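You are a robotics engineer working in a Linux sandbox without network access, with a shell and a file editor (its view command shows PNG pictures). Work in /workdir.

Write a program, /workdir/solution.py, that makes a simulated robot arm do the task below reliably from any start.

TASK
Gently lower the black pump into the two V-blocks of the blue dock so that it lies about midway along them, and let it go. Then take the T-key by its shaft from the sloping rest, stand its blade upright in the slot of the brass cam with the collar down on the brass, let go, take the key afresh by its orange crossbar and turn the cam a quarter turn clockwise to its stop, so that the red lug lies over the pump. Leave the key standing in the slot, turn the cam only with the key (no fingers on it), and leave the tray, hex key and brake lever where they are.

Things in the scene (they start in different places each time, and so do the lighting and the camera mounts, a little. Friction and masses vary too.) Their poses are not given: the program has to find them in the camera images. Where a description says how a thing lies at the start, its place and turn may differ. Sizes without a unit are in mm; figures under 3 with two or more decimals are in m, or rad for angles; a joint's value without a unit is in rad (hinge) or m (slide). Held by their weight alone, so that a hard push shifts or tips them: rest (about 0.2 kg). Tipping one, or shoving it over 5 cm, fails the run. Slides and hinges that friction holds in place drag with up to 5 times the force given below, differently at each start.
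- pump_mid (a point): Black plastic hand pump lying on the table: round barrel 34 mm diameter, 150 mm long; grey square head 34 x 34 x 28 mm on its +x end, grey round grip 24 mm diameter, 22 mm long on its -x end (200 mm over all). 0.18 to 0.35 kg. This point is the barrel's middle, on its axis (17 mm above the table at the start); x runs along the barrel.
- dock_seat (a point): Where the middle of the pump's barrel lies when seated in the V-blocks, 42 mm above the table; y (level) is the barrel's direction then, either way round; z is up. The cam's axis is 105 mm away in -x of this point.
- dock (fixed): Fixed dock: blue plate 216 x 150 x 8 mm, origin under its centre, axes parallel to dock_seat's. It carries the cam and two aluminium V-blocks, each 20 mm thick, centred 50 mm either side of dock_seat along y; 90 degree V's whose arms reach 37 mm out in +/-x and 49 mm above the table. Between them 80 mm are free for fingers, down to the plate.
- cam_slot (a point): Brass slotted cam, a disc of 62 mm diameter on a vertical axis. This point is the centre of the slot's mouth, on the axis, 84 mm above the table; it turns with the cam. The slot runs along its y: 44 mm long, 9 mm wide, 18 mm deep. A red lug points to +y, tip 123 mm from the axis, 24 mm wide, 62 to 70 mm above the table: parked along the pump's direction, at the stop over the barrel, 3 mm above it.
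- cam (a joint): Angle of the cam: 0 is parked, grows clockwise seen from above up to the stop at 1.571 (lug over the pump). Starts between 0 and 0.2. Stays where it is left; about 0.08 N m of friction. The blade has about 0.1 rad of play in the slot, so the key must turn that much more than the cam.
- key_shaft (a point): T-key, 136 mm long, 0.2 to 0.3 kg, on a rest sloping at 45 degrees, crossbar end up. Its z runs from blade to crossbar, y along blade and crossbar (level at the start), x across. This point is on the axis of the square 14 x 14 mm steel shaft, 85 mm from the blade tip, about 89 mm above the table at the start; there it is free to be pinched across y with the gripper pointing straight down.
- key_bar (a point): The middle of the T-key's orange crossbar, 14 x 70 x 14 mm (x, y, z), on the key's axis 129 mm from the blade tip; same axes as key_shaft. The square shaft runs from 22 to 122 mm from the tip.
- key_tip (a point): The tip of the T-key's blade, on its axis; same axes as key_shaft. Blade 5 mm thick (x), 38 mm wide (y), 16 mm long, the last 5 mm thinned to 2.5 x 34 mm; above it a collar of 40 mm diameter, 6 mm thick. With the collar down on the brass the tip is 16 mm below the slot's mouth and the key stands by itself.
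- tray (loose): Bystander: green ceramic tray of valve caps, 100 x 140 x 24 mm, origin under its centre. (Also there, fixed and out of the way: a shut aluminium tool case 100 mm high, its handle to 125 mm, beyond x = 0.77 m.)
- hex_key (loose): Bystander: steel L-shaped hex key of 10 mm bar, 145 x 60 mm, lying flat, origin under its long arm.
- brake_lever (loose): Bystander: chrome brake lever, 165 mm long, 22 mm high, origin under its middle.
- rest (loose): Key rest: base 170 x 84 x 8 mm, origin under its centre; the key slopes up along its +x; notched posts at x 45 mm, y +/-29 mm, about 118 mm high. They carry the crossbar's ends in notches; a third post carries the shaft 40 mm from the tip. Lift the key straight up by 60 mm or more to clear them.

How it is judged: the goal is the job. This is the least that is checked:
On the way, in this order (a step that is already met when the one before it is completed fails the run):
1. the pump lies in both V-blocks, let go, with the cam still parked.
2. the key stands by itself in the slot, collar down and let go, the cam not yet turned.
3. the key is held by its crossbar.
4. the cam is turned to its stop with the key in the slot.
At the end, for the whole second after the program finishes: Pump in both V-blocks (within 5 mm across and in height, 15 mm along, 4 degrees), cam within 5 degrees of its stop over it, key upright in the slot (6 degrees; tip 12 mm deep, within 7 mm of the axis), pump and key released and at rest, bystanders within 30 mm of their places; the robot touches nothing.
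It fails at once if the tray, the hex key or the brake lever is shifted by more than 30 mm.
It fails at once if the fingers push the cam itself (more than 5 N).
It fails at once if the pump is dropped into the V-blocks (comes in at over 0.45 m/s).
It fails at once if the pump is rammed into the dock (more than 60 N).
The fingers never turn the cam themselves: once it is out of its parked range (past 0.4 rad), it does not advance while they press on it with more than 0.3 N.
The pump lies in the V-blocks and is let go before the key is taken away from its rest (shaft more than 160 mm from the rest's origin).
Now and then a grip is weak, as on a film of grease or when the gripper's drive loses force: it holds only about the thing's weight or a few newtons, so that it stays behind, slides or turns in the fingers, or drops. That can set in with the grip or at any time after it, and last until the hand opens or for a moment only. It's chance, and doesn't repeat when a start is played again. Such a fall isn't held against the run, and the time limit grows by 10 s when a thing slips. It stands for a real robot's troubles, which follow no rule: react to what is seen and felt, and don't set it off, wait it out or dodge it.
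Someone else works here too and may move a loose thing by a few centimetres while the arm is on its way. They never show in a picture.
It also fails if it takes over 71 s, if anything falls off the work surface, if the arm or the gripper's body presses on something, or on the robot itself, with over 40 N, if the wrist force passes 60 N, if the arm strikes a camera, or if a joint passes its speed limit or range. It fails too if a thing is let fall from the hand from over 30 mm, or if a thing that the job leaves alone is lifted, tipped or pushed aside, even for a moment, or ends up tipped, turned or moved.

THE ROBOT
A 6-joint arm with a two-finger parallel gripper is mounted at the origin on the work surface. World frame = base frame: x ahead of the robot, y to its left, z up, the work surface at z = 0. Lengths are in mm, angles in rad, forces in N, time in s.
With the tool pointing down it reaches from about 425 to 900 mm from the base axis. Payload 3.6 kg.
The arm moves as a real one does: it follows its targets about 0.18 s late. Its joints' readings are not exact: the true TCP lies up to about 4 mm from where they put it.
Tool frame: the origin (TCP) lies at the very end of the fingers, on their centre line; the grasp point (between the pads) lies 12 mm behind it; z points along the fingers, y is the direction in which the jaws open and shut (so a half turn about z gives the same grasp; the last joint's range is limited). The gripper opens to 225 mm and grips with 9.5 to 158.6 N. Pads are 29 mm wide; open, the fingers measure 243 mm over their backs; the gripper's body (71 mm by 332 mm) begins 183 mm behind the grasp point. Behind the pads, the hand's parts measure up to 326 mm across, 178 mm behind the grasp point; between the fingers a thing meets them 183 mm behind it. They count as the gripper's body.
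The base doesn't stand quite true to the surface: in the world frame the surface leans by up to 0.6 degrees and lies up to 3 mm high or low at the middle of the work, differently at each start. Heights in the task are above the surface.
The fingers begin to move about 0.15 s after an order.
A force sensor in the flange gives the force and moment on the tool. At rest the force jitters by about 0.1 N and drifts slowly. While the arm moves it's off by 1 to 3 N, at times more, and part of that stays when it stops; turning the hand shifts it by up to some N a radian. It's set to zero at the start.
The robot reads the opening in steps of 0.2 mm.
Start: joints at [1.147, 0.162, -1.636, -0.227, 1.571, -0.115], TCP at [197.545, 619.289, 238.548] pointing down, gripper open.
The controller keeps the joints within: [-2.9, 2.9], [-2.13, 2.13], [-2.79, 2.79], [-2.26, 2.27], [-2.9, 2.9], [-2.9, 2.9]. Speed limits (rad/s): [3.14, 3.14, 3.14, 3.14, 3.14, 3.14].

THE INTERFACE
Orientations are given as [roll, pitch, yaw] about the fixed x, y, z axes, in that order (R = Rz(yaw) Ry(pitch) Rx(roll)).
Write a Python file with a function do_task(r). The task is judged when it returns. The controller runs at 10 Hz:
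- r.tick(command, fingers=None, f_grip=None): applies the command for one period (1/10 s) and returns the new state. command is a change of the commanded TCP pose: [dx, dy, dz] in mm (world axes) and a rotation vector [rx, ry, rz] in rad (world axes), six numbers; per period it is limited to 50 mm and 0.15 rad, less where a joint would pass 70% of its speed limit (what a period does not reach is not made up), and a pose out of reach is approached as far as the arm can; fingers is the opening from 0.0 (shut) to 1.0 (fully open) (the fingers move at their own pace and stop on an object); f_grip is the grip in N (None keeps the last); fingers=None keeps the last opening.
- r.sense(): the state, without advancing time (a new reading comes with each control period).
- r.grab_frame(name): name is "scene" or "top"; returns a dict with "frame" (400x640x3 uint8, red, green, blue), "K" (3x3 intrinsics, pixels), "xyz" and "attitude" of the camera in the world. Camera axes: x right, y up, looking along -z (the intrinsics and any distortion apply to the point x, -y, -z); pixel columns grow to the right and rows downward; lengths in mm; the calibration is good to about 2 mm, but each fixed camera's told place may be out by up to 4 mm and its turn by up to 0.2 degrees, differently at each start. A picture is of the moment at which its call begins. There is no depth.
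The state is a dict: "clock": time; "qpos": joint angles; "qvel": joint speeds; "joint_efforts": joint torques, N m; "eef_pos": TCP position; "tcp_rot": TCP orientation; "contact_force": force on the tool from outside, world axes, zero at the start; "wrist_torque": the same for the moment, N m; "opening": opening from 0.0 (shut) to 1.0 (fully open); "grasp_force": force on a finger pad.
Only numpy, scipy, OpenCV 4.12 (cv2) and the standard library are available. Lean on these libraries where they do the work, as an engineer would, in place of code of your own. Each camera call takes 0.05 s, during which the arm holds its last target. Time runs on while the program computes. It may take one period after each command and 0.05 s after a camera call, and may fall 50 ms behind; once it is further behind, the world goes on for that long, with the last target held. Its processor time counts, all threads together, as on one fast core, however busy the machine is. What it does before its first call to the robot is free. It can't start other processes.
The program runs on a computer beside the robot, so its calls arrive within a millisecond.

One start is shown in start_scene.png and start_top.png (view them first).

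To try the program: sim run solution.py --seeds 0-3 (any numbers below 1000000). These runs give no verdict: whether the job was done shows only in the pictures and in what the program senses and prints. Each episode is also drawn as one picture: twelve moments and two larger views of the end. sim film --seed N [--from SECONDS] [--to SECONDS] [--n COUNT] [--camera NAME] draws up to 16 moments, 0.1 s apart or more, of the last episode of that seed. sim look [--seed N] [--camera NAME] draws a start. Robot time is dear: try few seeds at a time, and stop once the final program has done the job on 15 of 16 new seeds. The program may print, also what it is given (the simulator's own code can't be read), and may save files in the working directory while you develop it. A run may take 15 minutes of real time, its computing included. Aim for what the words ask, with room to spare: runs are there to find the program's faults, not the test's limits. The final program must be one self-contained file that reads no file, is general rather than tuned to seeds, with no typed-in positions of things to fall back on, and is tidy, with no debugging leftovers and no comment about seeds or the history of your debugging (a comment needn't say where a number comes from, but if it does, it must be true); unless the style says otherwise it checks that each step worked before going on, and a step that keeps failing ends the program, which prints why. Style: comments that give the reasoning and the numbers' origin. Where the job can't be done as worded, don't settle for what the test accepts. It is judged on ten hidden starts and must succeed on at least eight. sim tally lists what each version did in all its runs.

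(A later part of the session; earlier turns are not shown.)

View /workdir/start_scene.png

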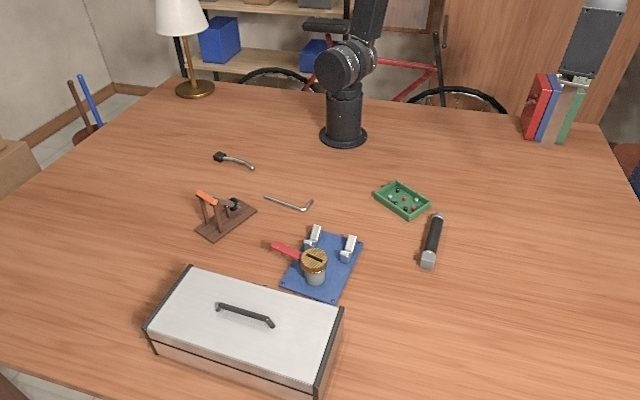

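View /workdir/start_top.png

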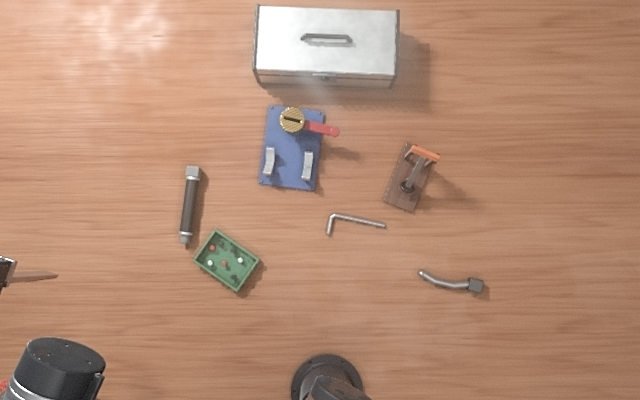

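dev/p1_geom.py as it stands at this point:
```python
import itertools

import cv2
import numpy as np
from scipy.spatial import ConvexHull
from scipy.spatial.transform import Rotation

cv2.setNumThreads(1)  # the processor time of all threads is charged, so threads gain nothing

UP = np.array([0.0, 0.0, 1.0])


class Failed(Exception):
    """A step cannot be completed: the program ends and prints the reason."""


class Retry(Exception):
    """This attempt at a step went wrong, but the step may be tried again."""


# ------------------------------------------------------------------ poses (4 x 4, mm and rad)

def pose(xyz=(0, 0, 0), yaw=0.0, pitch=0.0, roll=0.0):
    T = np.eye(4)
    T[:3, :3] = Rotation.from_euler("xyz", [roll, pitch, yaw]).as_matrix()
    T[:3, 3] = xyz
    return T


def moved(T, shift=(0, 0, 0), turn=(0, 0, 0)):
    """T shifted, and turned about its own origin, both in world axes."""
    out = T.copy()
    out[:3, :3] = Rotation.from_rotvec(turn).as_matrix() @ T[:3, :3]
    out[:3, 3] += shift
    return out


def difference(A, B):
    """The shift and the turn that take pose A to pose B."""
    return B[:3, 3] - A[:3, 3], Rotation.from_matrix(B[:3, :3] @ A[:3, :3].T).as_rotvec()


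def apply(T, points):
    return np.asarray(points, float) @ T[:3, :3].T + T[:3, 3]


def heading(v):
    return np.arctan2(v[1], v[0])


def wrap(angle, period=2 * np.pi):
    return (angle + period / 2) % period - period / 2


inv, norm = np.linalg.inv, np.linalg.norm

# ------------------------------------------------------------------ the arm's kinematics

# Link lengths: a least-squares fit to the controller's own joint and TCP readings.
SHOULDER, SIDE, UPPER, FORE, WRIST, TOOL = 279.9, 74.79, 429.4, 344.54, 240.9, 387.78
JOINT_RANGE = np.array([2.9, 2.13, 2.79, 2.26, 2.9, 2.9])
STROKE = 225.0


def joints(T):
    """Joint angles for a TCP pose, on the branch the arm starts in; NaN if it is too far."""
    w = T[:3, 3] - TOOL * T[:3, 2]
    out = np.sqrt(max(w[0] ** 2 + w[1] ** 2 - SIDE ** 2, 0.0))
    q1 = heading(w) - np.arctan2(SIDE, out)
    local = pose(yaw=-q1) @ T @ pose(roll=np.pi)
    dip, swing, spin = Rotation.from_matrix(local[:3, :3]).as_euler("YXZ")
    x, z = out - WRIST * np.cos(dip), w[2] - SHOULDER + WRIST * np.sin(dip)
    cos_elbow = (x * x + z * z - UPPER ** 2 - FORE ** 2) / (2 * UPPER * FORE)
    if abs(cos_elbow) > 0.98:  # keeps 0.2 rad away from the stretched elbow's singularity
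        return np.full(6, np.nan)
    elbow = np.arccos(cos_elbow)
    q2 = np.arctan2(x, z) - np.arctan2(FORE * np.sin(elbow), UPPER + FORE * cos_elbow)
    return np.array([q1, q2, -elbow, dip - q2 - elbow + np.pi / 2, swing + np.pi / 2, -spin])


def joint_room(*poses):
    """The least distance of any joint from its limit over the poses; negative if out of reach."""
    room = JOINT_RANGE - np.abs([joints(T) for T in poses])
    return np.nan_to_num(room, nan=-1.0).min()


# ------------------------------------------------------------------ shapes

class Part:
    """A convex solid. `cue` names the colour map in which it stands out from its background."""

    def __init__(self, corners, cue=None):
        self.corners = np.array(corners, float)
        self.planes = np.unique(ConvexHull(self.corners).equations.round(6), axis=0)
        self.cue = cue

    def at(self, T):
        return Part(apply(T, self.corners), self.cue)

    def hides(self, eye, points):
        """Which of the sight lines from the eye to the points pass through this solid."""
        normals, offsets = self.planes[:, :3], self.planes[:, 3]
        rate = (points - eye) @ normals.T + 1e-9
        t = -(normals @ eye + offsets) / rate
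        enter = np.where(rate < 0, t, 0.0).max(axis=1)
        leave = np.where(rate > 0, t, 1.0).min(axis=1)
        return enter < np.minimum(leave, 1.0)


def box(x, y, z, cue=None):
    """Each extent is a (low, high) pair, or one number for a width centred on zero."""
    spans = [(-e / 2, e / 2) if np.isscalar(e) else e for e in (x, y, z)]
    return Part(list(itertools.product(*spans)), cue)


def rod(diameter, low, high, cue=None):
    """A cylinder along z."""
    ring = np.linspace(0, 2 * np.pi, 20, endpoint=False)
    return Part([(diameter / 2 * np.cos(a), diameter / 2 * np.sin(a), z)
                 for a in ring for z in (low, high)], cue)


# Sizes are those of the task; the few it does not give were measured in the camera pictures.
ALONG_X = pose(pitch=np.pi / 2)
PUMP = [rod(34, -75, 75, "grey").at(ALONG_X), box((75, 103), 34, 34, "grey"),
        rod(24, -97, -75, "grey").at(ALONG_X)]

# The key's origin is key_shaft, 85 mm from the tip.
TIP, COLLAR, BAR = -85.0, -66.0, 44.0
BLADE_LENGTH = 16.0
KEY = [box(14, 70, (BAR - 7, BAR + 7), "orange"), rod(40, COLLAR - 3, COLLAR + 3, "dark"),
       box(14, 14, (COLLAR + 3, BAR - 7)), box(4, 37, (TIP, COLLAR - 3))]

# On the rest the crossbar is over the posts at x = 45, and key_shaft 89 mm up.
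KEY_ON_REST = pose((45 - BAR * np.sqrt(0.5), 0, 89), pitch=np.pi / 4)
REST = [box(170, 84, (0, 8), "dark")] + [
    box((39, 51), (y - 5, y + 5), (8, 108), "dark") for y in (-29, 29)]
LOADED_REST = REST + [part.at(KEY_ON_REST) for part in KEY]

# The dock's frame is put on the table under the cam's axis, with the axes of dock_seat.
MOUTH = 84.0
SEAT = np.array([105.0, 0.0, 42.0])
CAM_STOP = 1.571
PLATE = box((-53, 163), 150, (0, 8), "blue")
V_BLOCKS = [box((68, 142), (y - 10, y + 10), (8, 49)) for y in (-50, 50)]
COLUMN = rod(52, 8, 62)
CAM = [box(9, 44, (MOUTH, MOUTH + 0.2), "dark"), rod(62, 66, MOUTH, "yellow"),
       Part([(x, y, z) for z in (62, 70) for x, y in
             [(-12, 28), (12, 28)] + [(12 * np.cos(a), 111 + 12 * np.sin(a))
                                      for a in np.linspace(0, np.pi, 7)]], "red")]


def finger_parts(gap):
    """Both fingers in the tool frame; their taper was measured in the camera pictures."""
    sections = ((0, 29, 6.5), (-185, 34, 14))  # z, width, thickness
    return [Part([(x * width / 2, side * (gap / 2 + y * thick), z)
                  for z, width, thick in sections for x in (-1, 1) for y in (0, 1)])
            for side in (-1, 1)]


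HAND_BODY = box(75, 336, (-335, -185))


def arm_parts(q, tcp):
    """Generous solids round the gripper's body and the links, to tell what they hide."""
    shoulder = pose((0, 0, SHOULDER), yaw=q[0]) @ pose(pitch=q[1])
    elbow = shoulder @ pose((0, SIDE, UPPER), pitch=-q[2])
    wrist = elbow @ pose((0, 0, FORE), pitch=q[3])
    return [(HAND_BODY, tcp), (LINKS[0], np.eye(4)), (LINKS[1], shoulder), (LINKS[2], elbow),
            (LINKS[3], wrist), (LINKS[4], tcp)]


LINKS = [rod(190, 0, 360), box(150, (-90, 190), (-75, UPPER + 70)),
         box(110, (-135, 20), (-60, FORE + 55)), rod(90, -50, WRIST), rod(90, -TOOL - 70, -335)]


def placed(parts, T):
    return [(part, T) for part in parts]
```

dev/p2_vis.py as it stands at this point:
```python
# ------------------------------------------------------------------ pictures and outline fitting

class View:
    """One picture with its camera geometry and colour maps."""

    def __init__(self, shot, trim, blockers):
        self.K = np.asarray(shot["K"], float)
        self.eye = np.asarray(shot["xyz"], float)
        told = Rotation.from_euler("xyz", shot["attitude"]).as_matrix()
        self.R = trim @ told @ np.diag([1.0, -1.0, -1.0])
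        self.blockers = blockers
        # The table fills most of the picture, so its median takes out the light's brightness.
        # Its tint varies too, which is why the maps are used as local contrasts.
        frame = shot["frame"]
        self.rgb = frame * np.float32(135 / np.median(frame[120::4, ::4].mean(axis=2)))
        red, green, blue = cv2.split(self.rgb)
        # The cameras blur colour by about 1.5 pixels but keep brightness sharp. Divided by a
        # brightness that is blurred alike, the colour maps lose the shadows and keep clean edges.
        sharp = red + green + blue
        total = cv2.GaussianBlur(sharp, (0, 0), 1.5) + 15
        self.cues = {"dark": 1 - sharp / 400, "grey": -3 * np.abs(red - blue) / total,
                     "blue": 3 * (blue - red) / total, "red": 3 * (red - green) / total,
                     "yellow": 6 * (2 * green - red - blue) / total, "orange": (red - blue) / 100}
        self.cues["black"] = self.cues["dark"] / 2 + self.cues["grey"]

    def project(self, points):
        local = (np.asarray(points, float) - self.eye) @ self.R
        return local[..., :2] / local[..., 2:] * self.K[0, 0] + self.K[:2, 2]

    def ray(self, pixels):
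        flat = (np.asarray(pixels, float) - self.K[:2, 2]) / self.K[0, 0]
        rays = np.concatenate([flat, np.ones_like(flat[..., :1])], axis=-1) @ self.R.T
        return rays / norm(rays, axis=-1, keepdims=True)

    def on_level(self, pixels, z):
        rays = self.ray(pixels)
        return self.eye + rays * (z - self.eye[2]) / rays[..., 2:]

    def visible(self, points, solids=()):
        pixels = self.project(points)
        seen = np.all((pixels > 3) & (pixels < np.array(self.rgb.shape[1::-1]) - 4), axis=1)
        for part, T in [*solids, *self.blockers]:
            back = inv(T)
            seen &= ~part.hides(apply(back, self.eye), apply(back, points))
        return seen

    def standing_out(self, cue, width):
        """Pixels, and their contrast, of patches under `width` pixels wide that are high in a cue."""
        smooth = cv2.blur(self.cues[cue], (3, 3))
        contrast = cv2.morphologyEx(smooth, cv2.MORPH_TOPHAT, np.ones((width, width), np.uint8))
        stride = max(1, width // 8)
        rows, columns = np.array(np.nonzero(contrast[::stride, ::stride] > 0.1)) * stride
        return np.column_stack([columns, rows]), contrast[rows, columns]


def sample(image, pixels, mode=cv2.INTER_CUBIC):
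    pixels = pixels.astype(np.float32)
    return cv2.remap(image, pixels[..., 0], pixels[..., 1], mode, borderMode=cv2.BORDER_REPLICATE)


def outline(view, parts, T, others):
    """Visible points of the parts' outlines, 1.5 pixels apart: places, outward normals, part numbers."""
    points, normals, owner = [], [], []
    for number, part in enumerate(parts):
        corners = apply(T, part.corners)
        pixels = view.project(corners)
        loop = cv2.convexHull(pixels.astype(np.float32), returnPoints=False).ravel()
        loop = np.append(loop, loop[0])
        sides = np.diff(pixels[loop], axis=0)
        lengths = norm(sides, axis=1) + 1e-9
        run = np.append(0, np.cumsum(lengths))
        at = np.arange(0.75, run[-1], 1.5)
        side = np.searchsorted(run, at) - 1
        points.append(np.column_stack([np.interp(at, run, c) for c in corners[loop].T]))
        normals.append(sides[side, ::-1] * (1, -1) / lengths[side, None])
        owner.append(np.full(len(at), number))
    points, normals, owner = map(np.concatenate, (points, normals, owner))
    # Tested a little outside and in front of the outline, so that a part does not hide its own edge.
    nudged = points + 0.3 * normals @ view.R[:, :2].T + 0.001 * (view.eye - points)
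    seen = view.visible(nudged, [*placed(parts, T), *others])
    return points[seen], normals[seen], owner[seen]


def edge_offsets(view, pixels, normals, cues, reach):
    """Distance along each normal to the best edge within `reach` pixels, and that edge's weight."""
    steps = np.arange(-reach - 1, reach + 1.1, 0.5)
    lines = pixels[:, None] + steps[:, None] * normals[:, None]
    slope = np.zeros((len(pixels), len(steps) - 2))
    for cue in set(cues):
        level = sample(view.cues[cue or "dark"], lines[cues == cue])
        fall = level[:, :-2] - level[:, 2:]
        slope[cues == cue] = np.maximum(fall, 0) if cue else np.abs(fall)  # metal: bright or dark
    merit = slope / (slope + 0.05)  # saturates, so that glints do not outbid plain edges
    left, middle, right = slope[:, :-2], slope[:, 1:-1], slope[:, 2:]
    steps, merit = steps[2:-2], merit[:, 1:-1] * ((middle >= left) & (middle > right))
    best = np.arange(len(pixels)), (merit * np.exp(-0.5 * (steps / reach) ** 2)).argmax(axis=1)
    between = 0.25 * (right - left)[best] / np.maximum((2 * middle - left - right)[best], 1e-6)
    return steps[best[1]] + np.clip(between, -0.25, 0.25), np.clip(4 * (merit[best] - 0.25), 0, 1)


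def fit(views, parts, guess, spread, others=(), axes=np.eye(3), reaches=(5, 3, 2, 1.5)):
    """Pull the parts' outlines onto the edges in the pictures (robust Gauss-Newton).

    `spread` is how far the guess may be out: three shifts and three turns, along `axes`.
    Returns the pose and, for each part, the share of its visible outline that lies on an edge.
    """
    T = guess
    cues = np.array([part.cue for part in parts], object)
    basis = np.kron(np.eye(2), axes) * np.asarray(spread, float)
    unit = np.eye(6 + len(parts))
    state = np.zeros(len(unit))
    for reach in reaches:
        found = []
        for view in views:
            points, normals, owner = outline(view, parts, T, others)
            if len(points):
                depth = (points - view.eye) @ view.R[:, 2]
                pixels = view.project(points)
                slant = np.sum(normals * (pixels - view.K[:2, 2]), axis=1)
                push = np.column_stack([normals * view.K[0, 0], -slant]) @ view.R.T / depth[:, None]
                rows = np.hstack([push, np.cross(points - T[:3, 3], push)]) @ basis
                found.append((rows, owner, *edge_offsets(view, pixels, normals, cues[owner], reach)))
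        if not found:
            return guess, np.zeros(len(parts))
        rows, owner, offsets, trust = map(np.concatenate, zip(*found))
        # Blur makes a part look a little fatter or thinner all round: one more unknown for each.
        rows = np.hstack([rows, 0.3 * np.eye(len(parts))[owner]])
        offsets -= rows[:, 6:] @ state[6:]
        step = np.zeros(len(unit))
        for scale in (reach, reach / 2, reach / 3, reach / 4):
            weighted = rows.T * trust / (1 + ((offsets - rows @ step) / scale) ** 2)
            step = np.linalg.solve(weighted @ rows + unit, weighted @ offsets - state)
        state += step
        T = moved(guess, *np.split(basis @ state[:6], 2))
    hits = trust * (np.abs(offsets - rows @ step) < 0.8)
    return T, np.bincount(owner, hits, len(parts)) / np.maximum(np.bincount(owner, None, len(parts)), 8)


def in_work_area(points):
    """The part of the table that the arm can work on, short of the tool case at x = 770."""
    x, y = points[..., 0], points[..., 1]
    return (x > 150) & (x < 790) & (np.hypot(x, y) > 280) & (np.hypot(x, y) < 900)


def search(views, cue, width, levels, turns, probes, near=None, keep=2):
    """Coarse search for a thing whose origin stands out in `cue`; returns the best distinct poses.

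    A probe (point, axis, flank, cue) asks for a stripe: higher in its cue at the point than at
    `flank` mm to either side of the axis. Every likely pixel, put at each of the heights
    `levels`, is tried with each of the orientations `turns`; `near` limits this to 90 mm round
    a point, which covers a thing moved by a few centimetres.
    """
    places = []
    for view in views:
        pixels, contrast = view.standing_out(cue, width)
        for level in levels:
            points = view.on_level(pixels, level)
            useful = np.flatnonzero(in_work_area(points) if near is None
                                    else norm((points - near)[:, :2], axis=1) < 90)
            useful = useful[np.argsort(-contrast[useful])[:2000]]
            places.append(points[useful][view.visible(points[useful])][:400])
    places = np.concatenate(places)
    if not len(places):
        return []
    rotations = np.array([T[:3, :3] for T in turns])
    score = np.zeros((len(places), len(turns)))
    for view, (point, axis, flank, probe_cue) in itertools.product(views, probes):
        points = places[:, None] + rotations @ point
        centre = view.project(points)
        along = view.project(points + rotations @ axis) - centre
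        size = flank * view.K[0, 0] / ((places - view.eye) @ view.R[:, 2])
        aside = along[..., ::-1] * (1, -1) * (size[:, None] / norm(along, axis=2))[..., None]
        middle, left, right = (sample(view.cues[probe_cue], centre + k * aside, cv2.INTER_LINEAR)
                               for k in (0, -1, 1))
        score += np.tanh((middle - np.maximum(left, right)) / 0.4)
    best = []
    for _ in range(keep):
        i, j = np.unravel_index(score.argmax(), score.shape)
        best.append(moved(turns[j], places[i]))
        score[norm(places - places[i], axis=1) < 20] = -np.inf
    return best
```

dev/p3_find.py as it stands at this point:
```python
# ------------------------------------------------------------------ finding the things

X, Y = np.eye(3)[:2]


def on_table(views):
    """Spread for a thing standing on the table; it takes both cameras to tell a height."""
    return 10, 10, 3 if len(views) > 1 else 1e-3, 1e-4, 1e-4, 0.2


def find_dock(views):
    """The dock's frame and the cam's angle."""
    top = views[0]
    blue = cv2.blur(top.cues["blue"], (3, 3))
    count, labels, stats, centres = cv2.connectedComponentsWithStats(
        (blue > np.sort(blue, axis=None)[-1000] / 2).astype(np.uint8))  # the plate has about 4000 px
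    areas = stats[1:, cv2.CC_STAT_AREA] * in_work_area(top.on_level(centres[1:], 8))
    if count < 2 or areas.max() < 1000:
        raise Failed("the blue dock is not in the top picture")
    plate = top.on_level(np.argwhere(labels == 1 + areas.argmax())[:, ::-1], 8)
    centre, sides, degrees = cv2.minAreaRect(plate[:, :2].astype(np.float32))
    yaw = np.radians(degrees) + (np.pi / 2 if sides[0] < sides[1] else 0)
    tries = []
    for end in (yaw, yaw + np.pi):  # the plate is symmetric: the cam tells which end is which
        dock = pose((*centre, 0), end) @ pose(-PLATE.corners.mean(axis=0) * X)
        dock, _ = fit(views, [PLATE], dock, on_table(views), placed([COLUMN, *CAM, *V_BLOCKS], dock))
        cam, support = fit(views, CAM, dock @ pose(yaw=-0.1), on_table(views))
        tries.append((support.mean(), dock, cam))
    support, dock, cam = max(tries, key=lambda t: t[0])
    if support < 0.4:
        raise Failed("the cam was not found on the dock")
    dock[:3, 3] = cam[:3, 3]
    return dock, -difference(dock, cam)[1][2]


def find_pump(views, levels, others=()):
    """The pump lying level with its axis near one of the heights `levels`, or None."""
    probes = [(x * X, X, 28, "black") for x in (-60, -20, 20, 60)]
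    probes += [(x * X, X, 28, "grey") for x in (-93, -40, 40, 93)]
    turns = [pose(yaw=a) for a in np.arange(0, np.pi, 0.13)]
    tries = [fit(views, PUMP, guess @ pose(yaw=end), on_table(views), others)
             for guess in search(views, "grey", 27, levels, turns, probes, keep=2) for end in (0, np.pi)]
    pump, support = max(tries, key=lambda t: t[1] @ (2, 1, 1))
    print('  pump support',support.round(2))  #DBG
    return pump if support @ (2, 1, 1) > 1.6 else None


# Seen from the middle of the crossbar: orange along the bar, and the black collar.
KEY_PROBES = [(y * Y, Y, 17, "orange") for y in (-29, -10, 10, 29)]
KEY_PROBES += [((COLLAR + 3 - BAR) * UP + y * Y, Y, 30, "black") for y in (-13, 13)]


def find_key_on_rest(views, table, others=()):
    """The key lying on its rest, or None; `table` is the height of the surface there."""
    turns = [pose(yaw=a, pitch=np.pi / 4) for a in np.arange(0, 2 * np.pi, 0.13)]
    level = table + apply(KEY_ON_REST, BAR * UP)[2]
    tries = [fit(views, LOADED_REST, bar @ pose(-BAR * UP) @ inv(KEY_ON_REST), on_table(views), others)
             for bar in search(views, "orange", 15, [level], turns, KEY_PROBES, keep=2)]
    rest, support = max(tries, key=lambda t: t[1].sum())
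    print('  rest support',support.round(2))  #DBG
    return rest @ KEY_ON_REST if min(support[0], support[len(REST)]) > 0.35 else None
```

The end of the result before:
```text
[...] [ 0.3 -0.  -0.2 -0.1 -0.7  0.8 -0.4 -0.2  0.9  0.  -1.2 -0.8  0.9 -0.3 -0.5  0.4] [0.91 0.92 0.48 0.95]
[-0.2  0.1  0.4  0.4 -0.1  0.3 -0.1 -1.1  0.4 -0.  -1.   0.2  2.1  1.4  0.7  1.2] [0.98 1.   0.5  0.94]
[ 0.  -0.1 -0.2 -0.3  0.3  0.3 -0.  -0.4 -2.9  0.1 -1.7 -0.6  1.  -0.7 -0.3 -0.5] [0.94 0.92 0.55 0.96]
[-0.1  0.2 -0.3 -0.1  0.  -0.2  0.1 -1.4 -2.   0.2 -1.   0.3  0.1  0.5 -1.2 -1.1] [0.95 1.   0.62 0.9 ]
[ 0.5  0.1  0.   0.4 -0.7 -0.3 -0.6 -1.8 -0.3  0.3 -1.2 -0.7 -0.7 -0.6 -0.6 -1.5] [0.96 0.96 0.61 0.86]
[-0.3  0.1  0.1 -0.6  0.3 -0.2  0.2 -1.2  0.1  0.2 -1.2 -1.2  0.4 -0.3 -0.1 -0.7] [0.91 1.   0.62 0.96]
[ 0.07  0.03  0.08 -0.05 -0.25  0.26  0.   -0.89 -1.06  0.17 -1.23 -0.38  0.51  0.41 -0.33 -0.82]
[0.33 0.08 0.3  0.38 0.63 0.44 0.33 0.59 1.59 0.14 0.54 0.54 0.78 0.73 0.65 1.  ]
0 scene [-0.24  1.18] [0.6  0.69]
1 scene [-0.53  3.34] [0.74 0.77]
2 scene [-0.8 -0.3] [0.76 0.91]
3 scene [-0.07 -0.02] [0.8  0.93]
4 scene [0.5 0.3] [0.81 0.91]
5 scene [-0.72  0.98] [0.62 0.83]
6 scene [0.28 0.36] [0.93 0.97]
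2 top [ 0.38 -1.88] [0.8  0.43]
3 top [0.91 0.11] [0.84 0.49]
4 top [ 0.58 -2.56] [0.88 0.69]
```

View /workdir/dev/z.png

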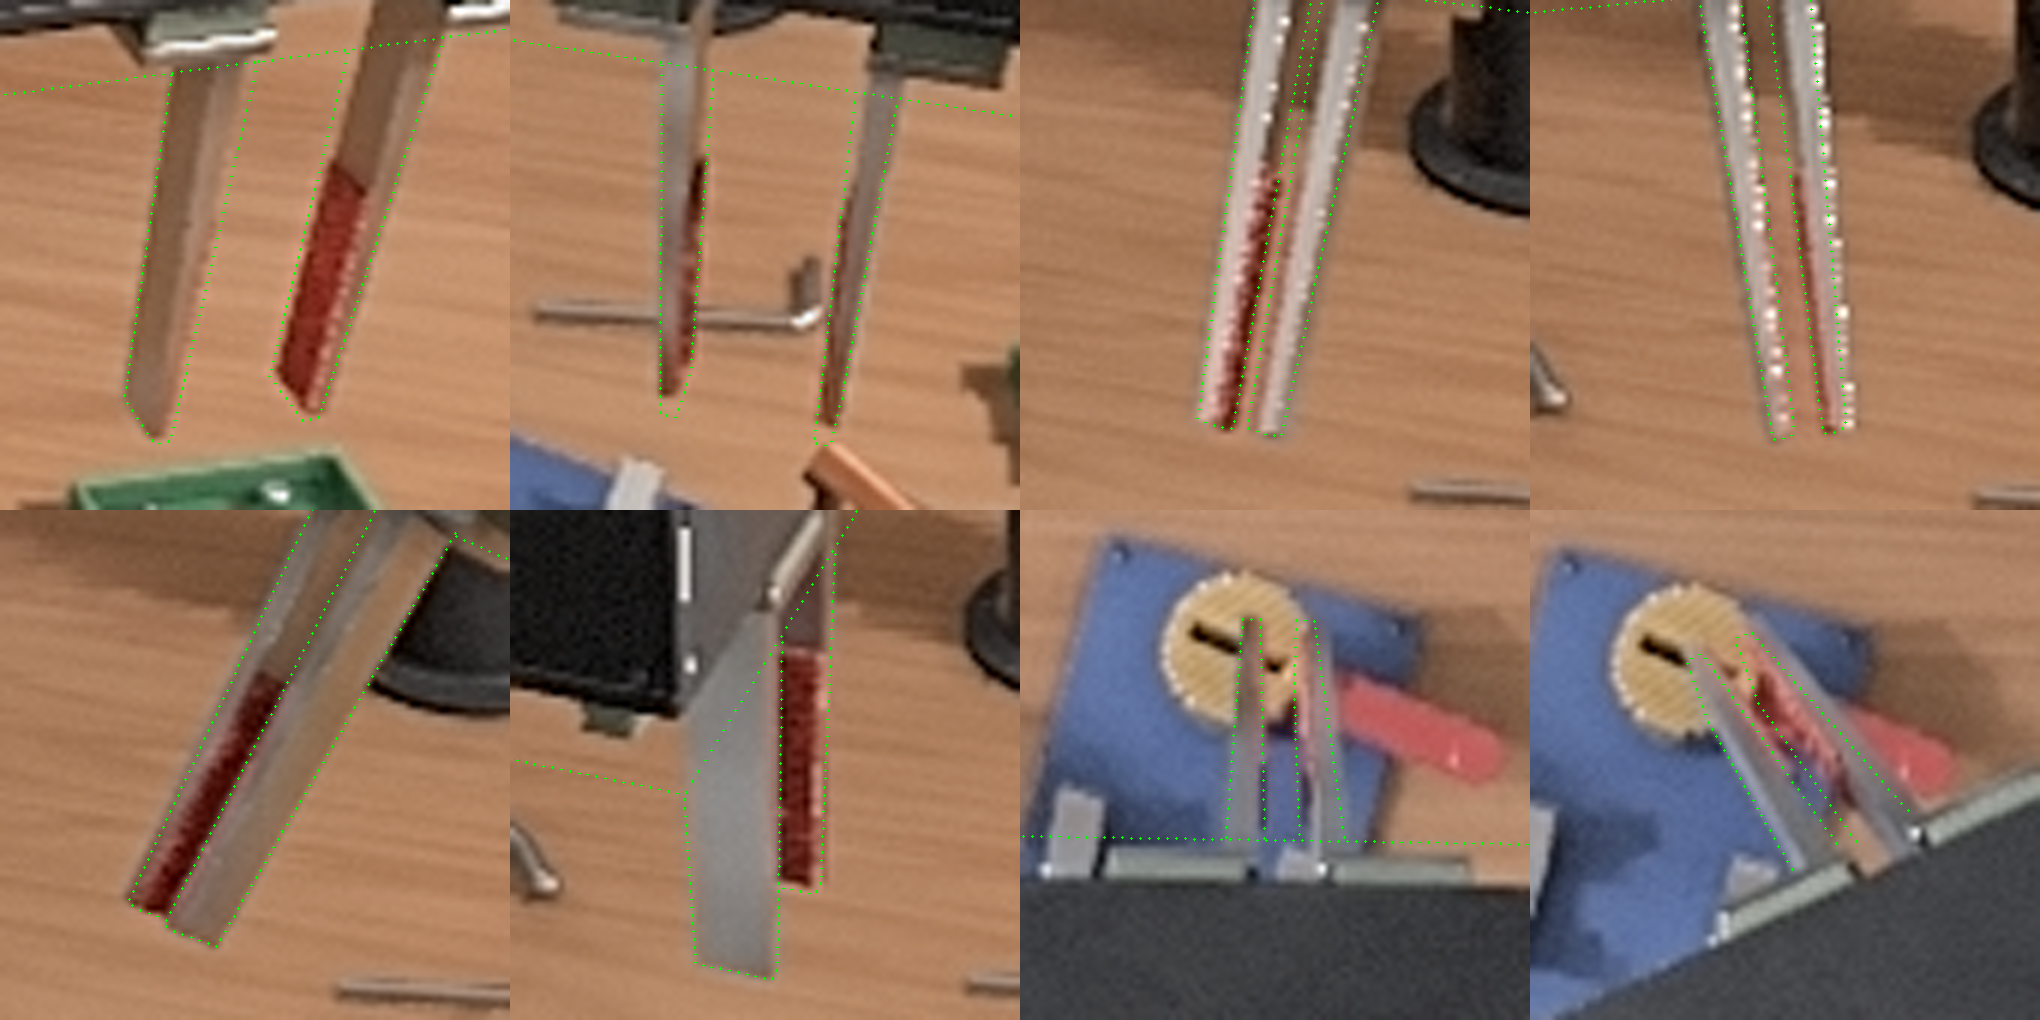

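```bash
cd /workdir; python3 - <<'E'
s=open('dev/p1_geom.py').read()
s=s.replace('''HAND_BODY = box(75, 336, (-335, -185))''','''def pad_parts(gap):
    """The red pads on the fingers' inner faces; 90 mm is their length in the pictures."""
    return [box(28, (side * (gap / 2 - 0.1), side * gap / 2), (-90, 0), "red") for side in (-1, 1)]


HAND_BODY = box(75, 336, (-335, -195))''')
s=s.replace('''    def hides(self''','''    def distance(self, points):
        """A lower bound of each point's distance from the solid; negative inside."""
        return (points @ self.planes[:, :3].T + self.planes[:, 3]).max(axis=1)

    def hides(self''')
s+='''def clearance(points, solids):
    return min(part.distance(apply(inv(T), points)).min() for part, T in solids)


def finger_points(gap):
    """Points along the fingers' edges, for clearance checks."""
    return np.concatenate([np.linspace(f.corners[:4], f.corners[4:], 38).reshape(-1, 3)
                           for f in finger_parts(gap)])


'''
open('dev/p1_geom.py','w').write(s)
s=open('dev/p2_vis.py').read()
s=s[:s.index("def search(")]+'''def likely_places(views, cue, width, levels, near=None):
    """Where a thing that stands out in `cue` may be: its pixels, put at each of the heights.

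    `near` limits this to 90 mm round a pose, which covers a thing moved by a few centimetres.
    """
    places = []
    for view in views:
        pixels, contrast = view.standing_out(cue, width)
        for level in levels:
            points = view.on_level(pixels, level)
            useful = np.flatnonzero(in_work_area(points) if near is None
                                    else norm(points[:, :2] - near[:2, 3], axis=1) < 90)
            useful = useful[np.argsort(-contrast[useful])[:2000]]
            places.append(points[useful][view.visible(points[useful])][:400])
    return np.concatenate(places)


def search(views, places, turns, probes, keep=2):
    """Try every place with every orientation and return the best distinct poses.

    A probe (point, axis, flank, cue) asks for a stripe: higher in its cue at the point than at
    `flank` mm to either side of the axis.
    """
    if not len(places):
        return []
'''+s[s.index("    rotations = np.array([T[:3, :3] for T in turns])"):]
s=s.replace('''        told = Rotation.from_euler("xyz", shot["attitude"]).as_matrix()
        self.R = trim @ told @ np.diag([1.0, -1.0, -1.0])
''','''        self.told = Rotation.from_euler("xyz", shot["attitude"]).as_matrix() * (1, -1, -1)
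        self.R = trim @ self.told
''').replace('''    def project(self''','''    def aim(self, seen, true):
        """Turn the camera's model so that what appeared at `seen` appears at `true`; returns the trim."""
        turn, _ = Rotation.align_vectors([true - self.eye], [seen - self.eye])
        self.R = turn.as_matrix() @ self.R
        return self.R @ self.told.T

    def project(self''')
open('dev/p2_vis.py','w').write(s)
s=open('dev/p3_find.py').read()
s=s[:s.index("def find_dock")]+'''def dock_solids(dock, cam_angle):
    return placed([PLATE, COLUMN, *V_BLOCKS], dock) + placed(CAM, dock @ pose(yaw=-cam_angle))


def find_dock(top):
    """The dock's frame and the cam's angle from the top picture, with the table taken at z = 0."""
    blue = top.cues["blue"]
    plate_level = np.sort(blue, axis=None)[-1000]  # the plate covers some 4000 pixels
    count, labels, stats, centres = cv2.connectedComponentsWithStats(np.uint8(blue > plate_level / 2))
    areas = stats[1:, cv2.CC_STAT_AREA] * in_work_area(top.on_level(centres[1:], 8))
    if count < 2 or areas.max() < 1000:
        raise Failed("the blue dock is not in the top picture")
    plate = top.on_level(np.argwhere(labels == 1 + areas.argmax())[:, ::-1], 8)
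    centre, sides, degrees = cv2.minAreaRect(plate[:, :2].astype(np.float32))
    yaw = np.radians(degrees) + (np.pi / 2 if sides[0] < sides[1] else 0)
    tries = []
    for end in (yaw, yaw + np.pi):  # the plate is symmetric: the cam tells which end is which
        dock = pose((*centre, 0), end) @ pose(-PLATE.corners.mean(axis=0) * X)
        dock, _ = fit([top], [PLATE], dock, on_table([top]), dock_solids(dock, 0.1)[1:])
        cam, support = fit([top], CAM, dock @ pose(yaw=-0.1), on_table([top]))
        tries.append((support.mean(), dock, cam))
    support, dock, cam = max(tries, key=lambda t: t[0])
    if support < 0.5:
        raise Failed("the cam was not found on the dock")
    dock[:3, 3] = cam[:3, 3]
    return dock, -difference(dock, cam)[1][2]


def find_mouth(view, dock, cam_angle):
    """A point on this camera's line of sight to the centre of the slot's mouth."""
    cam = dock @ pose(yaw=-cam_angle)
    cam, _ = fit([view], CAM[1:], cam, ACROSS_VIEW, axes=view.R, reaches=(7, 5, 3))
    cam, support = fit([view], CAM[:1], cam, ACROSS_VIEW, axes=view.R, reaches=(4, 2, 2))
    if support[0] < 0.5:
        raise Failed("the cam's slot is not visible")
    return apply(cam, MOUTH * UP)


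def triangulate(views, points):
    """The point nearest to the lines from each camera through its point."""
    rays = [(p - view.eye) / norm(p - view.eye) for view, p in zip(views, points)]
    across = [np.eye(3) - np.outer(ray, ray) for ray in rays]
    return np.linalg.solve(sum(across), sum(a @ view.eye for a, view in zip(across, views)))


PUMP_PROBES = [(x * X, X, 28, "black") for x in (-60, -20, 20, 60)]
PUMP_PROBES += [(x * X, X, 28, "grey") for x in (-93, -40, 40, 93)]


def fit_pump(views, guesses, spread, others=(), axes=np.eye(3)):
    """The best fit of the pump from any of the guesses, or None if the pictures don't bear it out."""
    tries = [fit(views, PUMP, guess, spread, others, axes, (7, 5, 3, 3)) for guess in guesses]
    merits = [np.average(support, weights=(2, 1, 1)) for _, support in tries]
    print('  pump support',np.round(merits,2))  #DBG
    return tries[np.argmax(merits)][0] if tries and max(merits) > 0.45 else None


def find_pump(views, levels, near=None, others=()):
    """The pump lying level with its axis near one of the heights `levels`, or None."""
    places = likely_places(views, "grey", 27, levels, near)
    if near is None:
        turns = [pose(yaw=a) for a in np.arange(0, np.pi, 0.13)]
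        guesses = [guess @ pose(yaw=end) for guess in search(views, places, turns, PUMP_PROBES)
                   for end in (0, np.pi)]
    else:
        guesses = search(views, places, turns_near(near), PUMP_PROBES, keep=1) + [near]
    return fit_pump(views, guesses, on_table(views), others)


def turns_near(T):
    return [pose(yaw=a) @ T for a in np.linspace(-0.6, 0.6, 11)]


# Seen from the middle of the crossbar: orange along the bar, and the black collar.
KEY_PROBES = [(y * Y, Y, 17, "orange") for y in (-29, -10, 10, 29)]
KEY_PROBES += [((COLLAR + 3 - BAR) * UP + y * Y, Y, 30, "black") for y in (-13, 13)]


def find_key_on_rest(views, table, near=None, others=()):
    """The key lying on its rest, or None; `table` is the height of the surface there."""
    places = likely_places(views, "orange", 15, [table + apply(KEY_ON_REST, BAR * UP)[2]], near)
    turns = ([pose(yaw=a) @ KEY_ON_REST for a in np.arange(0, 2 * np.pi, 0.13)]
             if near is None else turns_near(near))
    guesses = [bar @ pose(-BAR * UP) for bar in search(views, places, turns, KEY_PROBES)]
    tries = [fit(views, LOADED_REST, key @ inv(KEY_ON_REST), on_table(views), others) for key in guesses]
    merits = [np.average(support, weights=(2, 0, 0, 2, 1, 1, 0)) for _, support in tries]
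    print('  rest support',np.round(merits,2),[t[1].round(2) for t in tries])  #DBG
    if not tries or max(merits) < 0.5:
        return None
    return tries[np.argmax(merits)][0] @ KEY_ON_REST


def find_key_in_hand(views, tcp, gap, expected):
    """The key between the fingers, or None. The pads leave it free only in their own plane."""
    spread = (5, 2, 5, 0.005, 0.1, 0.005)
    fingers = placed(finger_parts(gap), tcp)
    key, support = fit(views, KEY, expected, spread, fingers, tcp[:3, :3])
    print('  hand support',support.round(2))  #DBG
    if support[:2].min() > 0.6:
        return key
    places = apply(tcp, [(x, 0, z) for x in range(-90, 91, 5) for z in range(-110, 51, 5)])
    turns = [expected @ pose(pitch=a) for a in np.arange(-1.0, 2.0, 0.1)]
    tries = [fit(views, KEY, bar @ pose(-BAR * UP), spread, fingers, tcp[:3, :3])
             for bar in search(views, places, turns, KEY_PROBES)]
    key, support = max(tries + [(key, support)], key=lambda t: t[1][:3].sum())
    print('  hand support2',support.round(2))  #DBG
    return key if support[:3].mean() > 0.45 else None


'''
s=s.replace('''X, Y = np.eye(3)[:2]
''','''X, Y = np.eye(3)[:2]
ACROSS_VIEW = (8, 8, 1e-3, 1e-4, 1e-4, 1e-4)  # spread, in camera axes, of a shift in the picture
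''')
open('dev/p3_find.py','w').write(s)
E
cat > dev/p4_arm.py <<'E'
# ------------------------------------------------------------------ moving and feeling

def hand(xyz, yaw, lean=0.0):
    """TCP pose with the fingers down, their tips leaning by `lean` towards the heading `yaw`."""
    return pose(xyz, yaw, -lean, np.pi)


def between(A, B, shares):
    """Poses on the straight line from A to B, turning the way that joint 6 has room for."""
    ends = []
    for T in (A, B):
        roll, pitch, yaw = Rotation.from_matrix(T[:3, :3] * (1, -1, -1)).as_euler("xyz")
        outward = heading(T[:3, 3] - TOOL * T[:3, 2])
        ends.append(np.array([*T[:3, 3], outward + wrap(yaw - outward), pitch, roll + np.pi]))
    return [pose(v[:3], *v[3:]) for v in ends[0] + np.outer(shares, ends[1] - ends[0])]


class Arm:
    """Keeps track of the commanded pose, and moves, grips, feels and looks."""

    def __init__(self, r):
        self.r = r
        self.state = r.sense()
        self.target = self.tcp
        self.jaws, self.grip = 1.0, 30.0
        self.held = None  # width of the thing in the hand
        self.zero = np.zeros(6)
        self.trims = {"top": np.eye(3), "scene": np.eye(3)}

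    @property
    def tcp(self):
        return pose(self.state["eef_pos"], *self.state["tcp_rot"][::-1])

    @property
    def gap(self):
        return self.state["opening"] * STROKE

    @property
    def wrench(self):
        return np.append(self.state["contact_force"], self.state["wrist_torque"]) - self.zero

    def tare(self):
        """Every move leaves an offset of some newtons, so this precedes each felt move."""
        self.zero = self.zero + self.wrench

    def look(self, *names):
        blockers = arm_parts(self.state["qpos"], self.tcp)
        return [View(self.r.grab_frame(name), self.trims[name], blockers)
                for name in names or self.trims]

    def step(self, target=None):
        target = self.target if target is None else target
        self.state = self.r.tick(np.concatenate(difference(self.target, target)), self.jaws, self.grip)
        self.target = target
        if self.held and self.gap < self.held / 2:
            self.held = None
            raise Retry("it slipped out of the fingers")

    def settle(self, within=0.7):
        for _ in range(12):
            shift, turn = difference(self.tcp, self.target)
            speed = np.abs(self.state["qvel"]).max()
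            if norm(shift) < within + 0.6 and norm(turn) < 0.01 and speed < 0.015 * within:
                return
            self.step()

    def halt(self):
        """The arm trails its target by 0.18 s; taking that lead back stops it where it is."""
        self.step(self.tcp)

    def move(self, goal, speed=450.0, guard=None):
        """A straight move with a half-cosine profile; a force over `guard` N breaks it off."""
        q = np.array([joints(T) for T in between(self.target, goal, np.linspace(0, 1, 9))])
        if not np.all(np.abs(q[1:]) < JOINT_RANGE - 0.01):
            raise Retry("the way there is out of the arm's reach")
        shift, turn = map(norm, difference(self.target, goal))
        # The controller drops what exceeds 0.15 rad of turn or 0.22 rad of a joint in a period,
        # so stay below both. The root is the time needed at a peak acceleration of 1.2 m/s2.
        periods = max(np.pi / 2 * max(10 * shift / speed, turn / 0.135,
                                      8 * np.abs(np.diff(q, axis=0)).max() / 0.18),
                      10 * np.pi * np.sqrt(shift / 2400), 2)
        shares = (1 - np.cos(np.linspace(0, np.pi, int(np.ceil(periods)) + 1)[1:])) / 2
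        for T in between(self.target, goal, shares):
            self.step(T)
            if guard and norm(self.wrench[:3]) > guard:
                self.halt()
                raise Retry("the hand met something on its way")

    def rise(self, z, **options):
        if self.target[2, 3] < z:
            self.move(moved(self.target, (z - self.target[2, 3]) * UP), **options)

    def give(self):
        """A small sideways shift that yields to the force on the tool."""
        force = self.wrench[:3] * (1, 1, 0)
        size = norm(force) + 1e-9
        return force / size * np.clip(0.04 * (size - 1.5), 0, 0.6)

    def open(self, gap):
        self.jaws, self.held = gap / STROKE, None
        for _ in range(20):
            if abs(self.gap - gap) < 4:
                return
            self.step()
        raise Retry("the fingers do not open")

    def close(self, width, grip, yielding=False):
        """Grip a thing of the given width, and check that it is between the pads."""
        self.jaws, self.grip = 0.0, grip
        gaps = []
        while len(gaps) < 20 and (len(gaps) < 4 or gaps[-3] - gaps[-1] > 0.3):
            self.step(moved(self.target, self.give() * yielding))
            gaps.append(self.gap)
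        if abs(self.gap - width) > 3:
            raise Retry(f"the fingers closed to {self.gap:.1f} mm, not {width} mm")
        self.held = width

    def set_down(self, depth, speed=12.0, press=5.0):
        """Lower by at most `depth` mm, yielding sideways, until `press` N bear the hand up."""
        floor = self.target[2, 3] - depth
        borne = 0
        for _ in range(int(10 * depth / speed) + 30):
            lack = press - self.wrench[2]
            borne = borne + 1 if lack < press / 3 else 0
            if borne >= 4:
                return True
            if self.target[2, 3] < floor:
                break
            sink = speed / 10 * lack / press if lack > press / 2 else max(0.04 * lack, -1.0)
            self.step(moved(self.target, self.give() - min(sink, speed / 10) * UP))
        return False


E
cat > dev/p5_task.py <<'E'
# ------------------------------------------------------------------ the job

def shaft_grasp(angle):
    x = 11 - 14.5 * np.cos(angle)
    z = BAR - 7 - (8 + 15.5 + (7 + x) * np.cos(angle)) / np.sin(angle)
    return hand((x, 0, min(z, -17)), 0, angle)


class Job:
    def __init__(self, r):
        self.arm = Arm(r)

    def calibrate(self):
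        arm = self.arm
        views = arm.look()
        self.dock, self.cam_angle = find_dock(views[0])
        arm.jaws = 90 / STROKE
        show = moved(hand((560, 330, 190), 0.9), turn=(0.0, -0.42, 0))
        arm.move(show); arm.settle()
        for name, view, first in zip(arm.trims, arm.look(), views):
            parts = pad_parts(arm.gap) + finger_parts(arm.gap)
            seen, support = fit([view], parts, arm.tcp, ACROSS_VIEW, axes=view.R, reaches=(6, 4, 2, 2))
            print(name, (seen - arm.tcp)[:3, 3].round(1), support.round(2))
            first.aim(seen[:3, 3], arm.tcp[:3, 3])
        seen = [find_mouth(view, self.dock, self.cam_angle) for view in views]
        mouth = triangulate(views, seen)
        for name, view, point in zip(arm.trims, views, seen):
            print(name, (view.project(point) - view.project(mouth)).round(2))
            arm.trims[name] = view.aim(point, mouth)
        self.dock[:3, 3] = mouth - MOUTH * UP
        self.table = self.dock[2, 3]
        self.solids = dock_solids(self.dock, self.cam_angle)
        self.pump = find_pump(views, [self.table + 17], others=self.solids)
        self.key = find_key_on_rest(views, self.table)
        print(desc(self.dock), self.cam_angle, desc(self.pump), desc(self.key), arm.state['clock'])

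    def seat_pump(self):
        arm = self.arm
        arm.jaws = 64 / STROKE
        for _ in range(4):
            grasp = hand(self.pump[:3, 3] - 10 * UP, wrap(heading(self.pump[:3, 0]), np.pi))
            arm.move(moved(grasp, 100 * UP)); arm.settle(3)
            before = self.pump
            self.pump = find_pump(arm.look("scene"), [before[2, 3]], before, self.solids + placed(finger_parts(arm.gap), arm.tcp))
            print('pump again', desc(inv(before) @ self.pump))
            if norm(difference(before, self.pump)[0]) < 6: break
        grasp = hand(self.pump[:3, 3] - 10 * UP, heading(grasp[:3, 0]) + wrap(heading(self.pump[:3, 0]) - heading(grasp[:3, 0]), np.pi))
        arm.tare()
        arm.move(grasp, 150, guard=10); arm.settle(2)
        arm.close(34, 40)
        grip = inv(arm.tcp) @ self.pump
        arm.rise(self.table + 115)
        seat = self.dock @ pose(SEAT, np.pi / 2)
        if seat[:3, 0] @ self.pump[:3, 0] < 0: seat = seat @ pose(yaw=np.pi)
        arm.move(moved(seat @ inv(grip), 83 * UP))
        arm.move(moved(seat @ inv(grip), 30 * UP)); arm.settle()
        seen = fit_pump(arm.look("scene"), [arm.tcp @ grip], (8, 1, 1, 1e-3, .05, 1e-3), self.solids + placed(finger_parts(arm.gap), arm.tcp), arm.tcp[:3, :3])
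        print('in hand', desc(grip), desc(inv(arm.tcp) @ seen) if seen is not None else None)
        arm.move(moved(seat @ inv(grip), 7 * UP), 80); arm.settle(); arm.tare()
        print('down', arm.set_down(14), desc(inv(seat) @ arm.tcp @ grip), arm.state['clock'])
        arm.open(56)
        arm.rise(self.table + 165)

    def stand_key(self):
        arm = self.arm
        standing = self.dock @ pose((0, 0, MOUTH - BLADE_LENGTH - TIP), np.pi - self.cam_angle)
        for angle in np.radians(np.arange(36, 22, -1)):
            if joint_room(*[moved(standing, h * UP) @ shaft_grasp(angle + .05) for h in (0, 70)]) > 0.05: break
        grasp = shaft_grasp(angle)
        arm.jaws = 36 / STROKE
        for _ in range(4):
            arm.move(moved(self.key @ grasp, 85 * UP)); arm.settle(2)
            before = self.key
            self.key = find_key_on_rest(arm.look("scene"), before[2, 3] - 89, before, self.solids + placed(finger_parts(arm.gap), arm.tcp))
            print('key again', np.degrees(angle), desc(before), desc(self.key))
            if norm(difference(before, self.key)[0]) < 6: break
        arm.look("top")
        arm.tare()
        arm.move(self.key @ grasp, 120, guard=8); arm.settle()
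        arm.look()
        arm.close(14, 60)
        grip = inv(arm.tcp) @ self.key
        arm.move(moved(arm.target, 125 * UP))
        arm.move(moved(standing @ inv(grip), 70 * UP))
        arm.move(moved(standing @ inv(grip), 36 * UP)); arm.settle()
        key = find_key_in_hand(arm.look(), arm.tcp, arm.gap, arm.tcp @ grip)
        print('key in hand', desc(inv(arm.tcp @ grip) @ key), 'tip', apply(inv(arm.tcp @ grip) @ key, TIP * UP).round(1))
        grip = inv(arm.tcp) @ key
        arm.move(moved(standing @ inv(grip), 21 * UP)); arm.settle(); arm.tare()
        arm.look()
        print('down', arm.set_down(27), desc(inv(standing) @ arm.tcp @ grip), arm.state['clock'])
        arm.open(40)
        arm.move(arm.target @ pose((-12, 0, -10)))
        arm.move(arm.target @ pose((0, 0, -(self.table + 228 - arm.target[2, 3]) / np.cos(angle))))
        self.standing = standing

    def turn_cam(self):
        arm = self.arm
        arm.settle(3)
        key, sup = fit(arm.look(), KEY, self.standing, (3, 3, 3, .03, .03, .1), placed(finger_parts(arm.gap), arm.tcp) + self.solids)
        print('standing', desc(inv(self.standing) @ key), sup.round(2))
        grasp = hand(apply(key, (BAR - 7) * UP), heading(key[:3, 1]))
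        arm.move(moved(grasp, 38 * UP)); arm.settle(2); arm.tare()
        arm.move(grasp, 100, guard=8); arm.settle(); arm.tare()
        arm.close(14, 60, True)
        left = wrap(heading(arm.target[:3, 0]) - (heading(self.dock[:3, 0]) - np.pi / 2 - CAM_STOP)) + 0.1
        print('left', left, arm.state['clock'])
        rate = 0
        while left > -0.12:
            rate = min(rate + .015, .07, max(0.012, (left - .08) / 4))
            arm.step(moved(arm.target, arm.give(), -rate * UP)); left -= rate
            if abs(arm.wrench[5]) > 0.8: break
        print('left', left, arm.wrench.round(2), arm.state['clock'])
        arm.move(moved(arm.target, turn=0.07 * UP))
        arm.open(40)
        arm.rise(self.table + 260); arm.settle(3)
        v = arm.look()
        cam, sup = fit(v[1:], CAM[2:], self.dock @ pose(yaw=-CAM_STOP), (.5, .5, .5, 1e-4, 1e-4, .3), placed(KEY, self.standing @ pose(yaw=-1.5)) + self.solids[4:5])
        print('cam', desc(inv(self.dock) @ cam), sup)


def do_task(r):
    job = Job(r)
    job.calibrate(); job.seat_pump(); job.stand_key(); job.turn_cam()
E
cat > dev/rec.py <<'E'

import pickle as _pk, hashlib as _hl, traceback as _tb
np.set_printoptions(suppress=True,precision=2,linewidth=190)
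def desc(T): return None if T is None else np.r_[T[:3,3],np.degrees(Rotation.from_matrix(T[:3,:3]).as_euler('xyz'))].round(1)
_do=do_task
class _Rec:
    def __init__(s,r): s.r=r; s.log=[]; s.pics=[]; s.last=None; s.cmd=None
    def sense(s):
        s.last=s.r.sense()
        if s.cmd is None: s.cmd=s.last['eef_pos'].copy()
        return s.last
    def tick(s,c,f=None,g=None):
        s.last=s.r.tick(c,f,g); s.cmd=s.cmd+c[:3]; s.log.append(dict(s.last,cmd=s.cmd,jaws=f,grip=g)); return s.last
    def grab_frame(s,n):
        d=s.r.grab_frame(n); s.pics.append((n,d,s.last)); return d
def do_task(r):
    R=_Rec(r)
    try: _do(R)
    except Exception: print(_tb.format_exc())
    finally:
        h=_hl.md5(np.array(R.pics[0][1]['xyz']).tobytes()).hexdigest()[:6]
        _pk.dump((R.log,R.pics),open(f'/workdir/data/r_{h}.pkl','wb')); print('log',h)
E
cat > dev/build.sh <<'E'
cd /workdir; touch dev/p0_doc.py
cat dev/p0_doc.py dev/p1_geom.py dev/p2_vis.py dev/p3_find.py dev/p4_arm.py dev/p5_task.py > dev/full.py
cat dev/full.py dev/rec.py > dev/run.py
grep -v '#DBG' dev/full.py > solution.py
E
cat > dev/lg.py <<'E'
import pickle,sys,numpy as np
np.set_printoptions(suppress=True,precision=2,linewidth=190)
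log,P=pickle.load(open(f'data/r_{sys.argv[1]}.pkl','rb'));a=list(map(float,sys.argv[2:]))
for t0,t1 in zip(a[::2],a[1::2]):
  for s in log:
    if t0<=s['clock']<=t1: print('%.2f'%s['clock'],s['eef_pos'].round(1),(s['cmd']-s['eef_pos']).round(1),'%.3f'%s['tcp_rot'][2],'gap %.1f gf %.0f'%(s['opening']*225,s['grasp_force']),s['contact_force'].round(1),s['wrist_torque'].round(2))
  print()
E
sh dev/build.sh; sim run dev/run.py --seeds 2
```

```text
seed 2: ran (15.21 s, 0.16 s of it while the program computed)
  peaks (forces smoothed over 0.04 s; joint_speed as a share of its limit): {'wrist_N': 48.65, 'joint_speed': 0.35}; upsets: ['pump was moved 19 mm at 4.5 s']
  printed:
    top [0. 0. 0.] [0. 0. 0. 0.]
    scene [ 0.8  0.4 -1. ] [0.64 0.38 0.63 0.79]
    top [ 0.79 -0.21]
    scene [0.83 0.05]
      pump support [0.73 0.45 0.47 0.52]
      rest support [0.3  0.26] [array([0.39, 0.34, 0.31, 0.09, 0.22, 0.61, 0.64]), array([0.28, 0.33, 0.34, 0.09, 0.28, 0.54, 0.83])]
    [632.5  15.1   3.   -0.   -0.  166. ] 0.1261392325968755 [ 668.9 -261.2   19.8   -0.    -0.   105.4] None 2.3
      pump support [0.   0.74]
    pump again [-11.9 -13.4   0.   -0.   -0.    1. ]
      pump support [0.  0.7]
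    pump again [ 0.2 -0.1 -0.  -0.  -0.   0.2]
      pump support [0.45]
    in hand [   0.1    0.1   -9.4 -180.     0.1  180. ] [   5.9   -0.8   -8.5 -180.    -4.4  180. ]
    down True [ 0.5 -0.1  6.6 -0.1  0.1  0. ] 12.7083
    Traceback (most recent call last):
      File "/workdir/dev/run.py", line 788, in do_task
        try: _do(R)
             ~~~^^^
      File "/workdir/dev/run.py", line 770, in do_task
        job.calibrate(); job.seat_pump(); job.stand_key(); job.turn_cam()
                                          ~~~~~~~~~~~~~^^
      File "/workdir/dev/run.py", line 718, in stand_key
        arm.move(moved(self.key @ grasp, 85 * UP)); arm.settle(2)
                       ~~~~~~~~~^~~~~~~
    ValueError: matmul: Input operand 0 does not have enough dimensions (has 0, gufunc core with signature (n?,k),(k,m?)->(n?,m?) requires 1)
    
    log 65dcec
seed 2 drawn, picture: /workdir/pics/film_14_2.png
1 run
```

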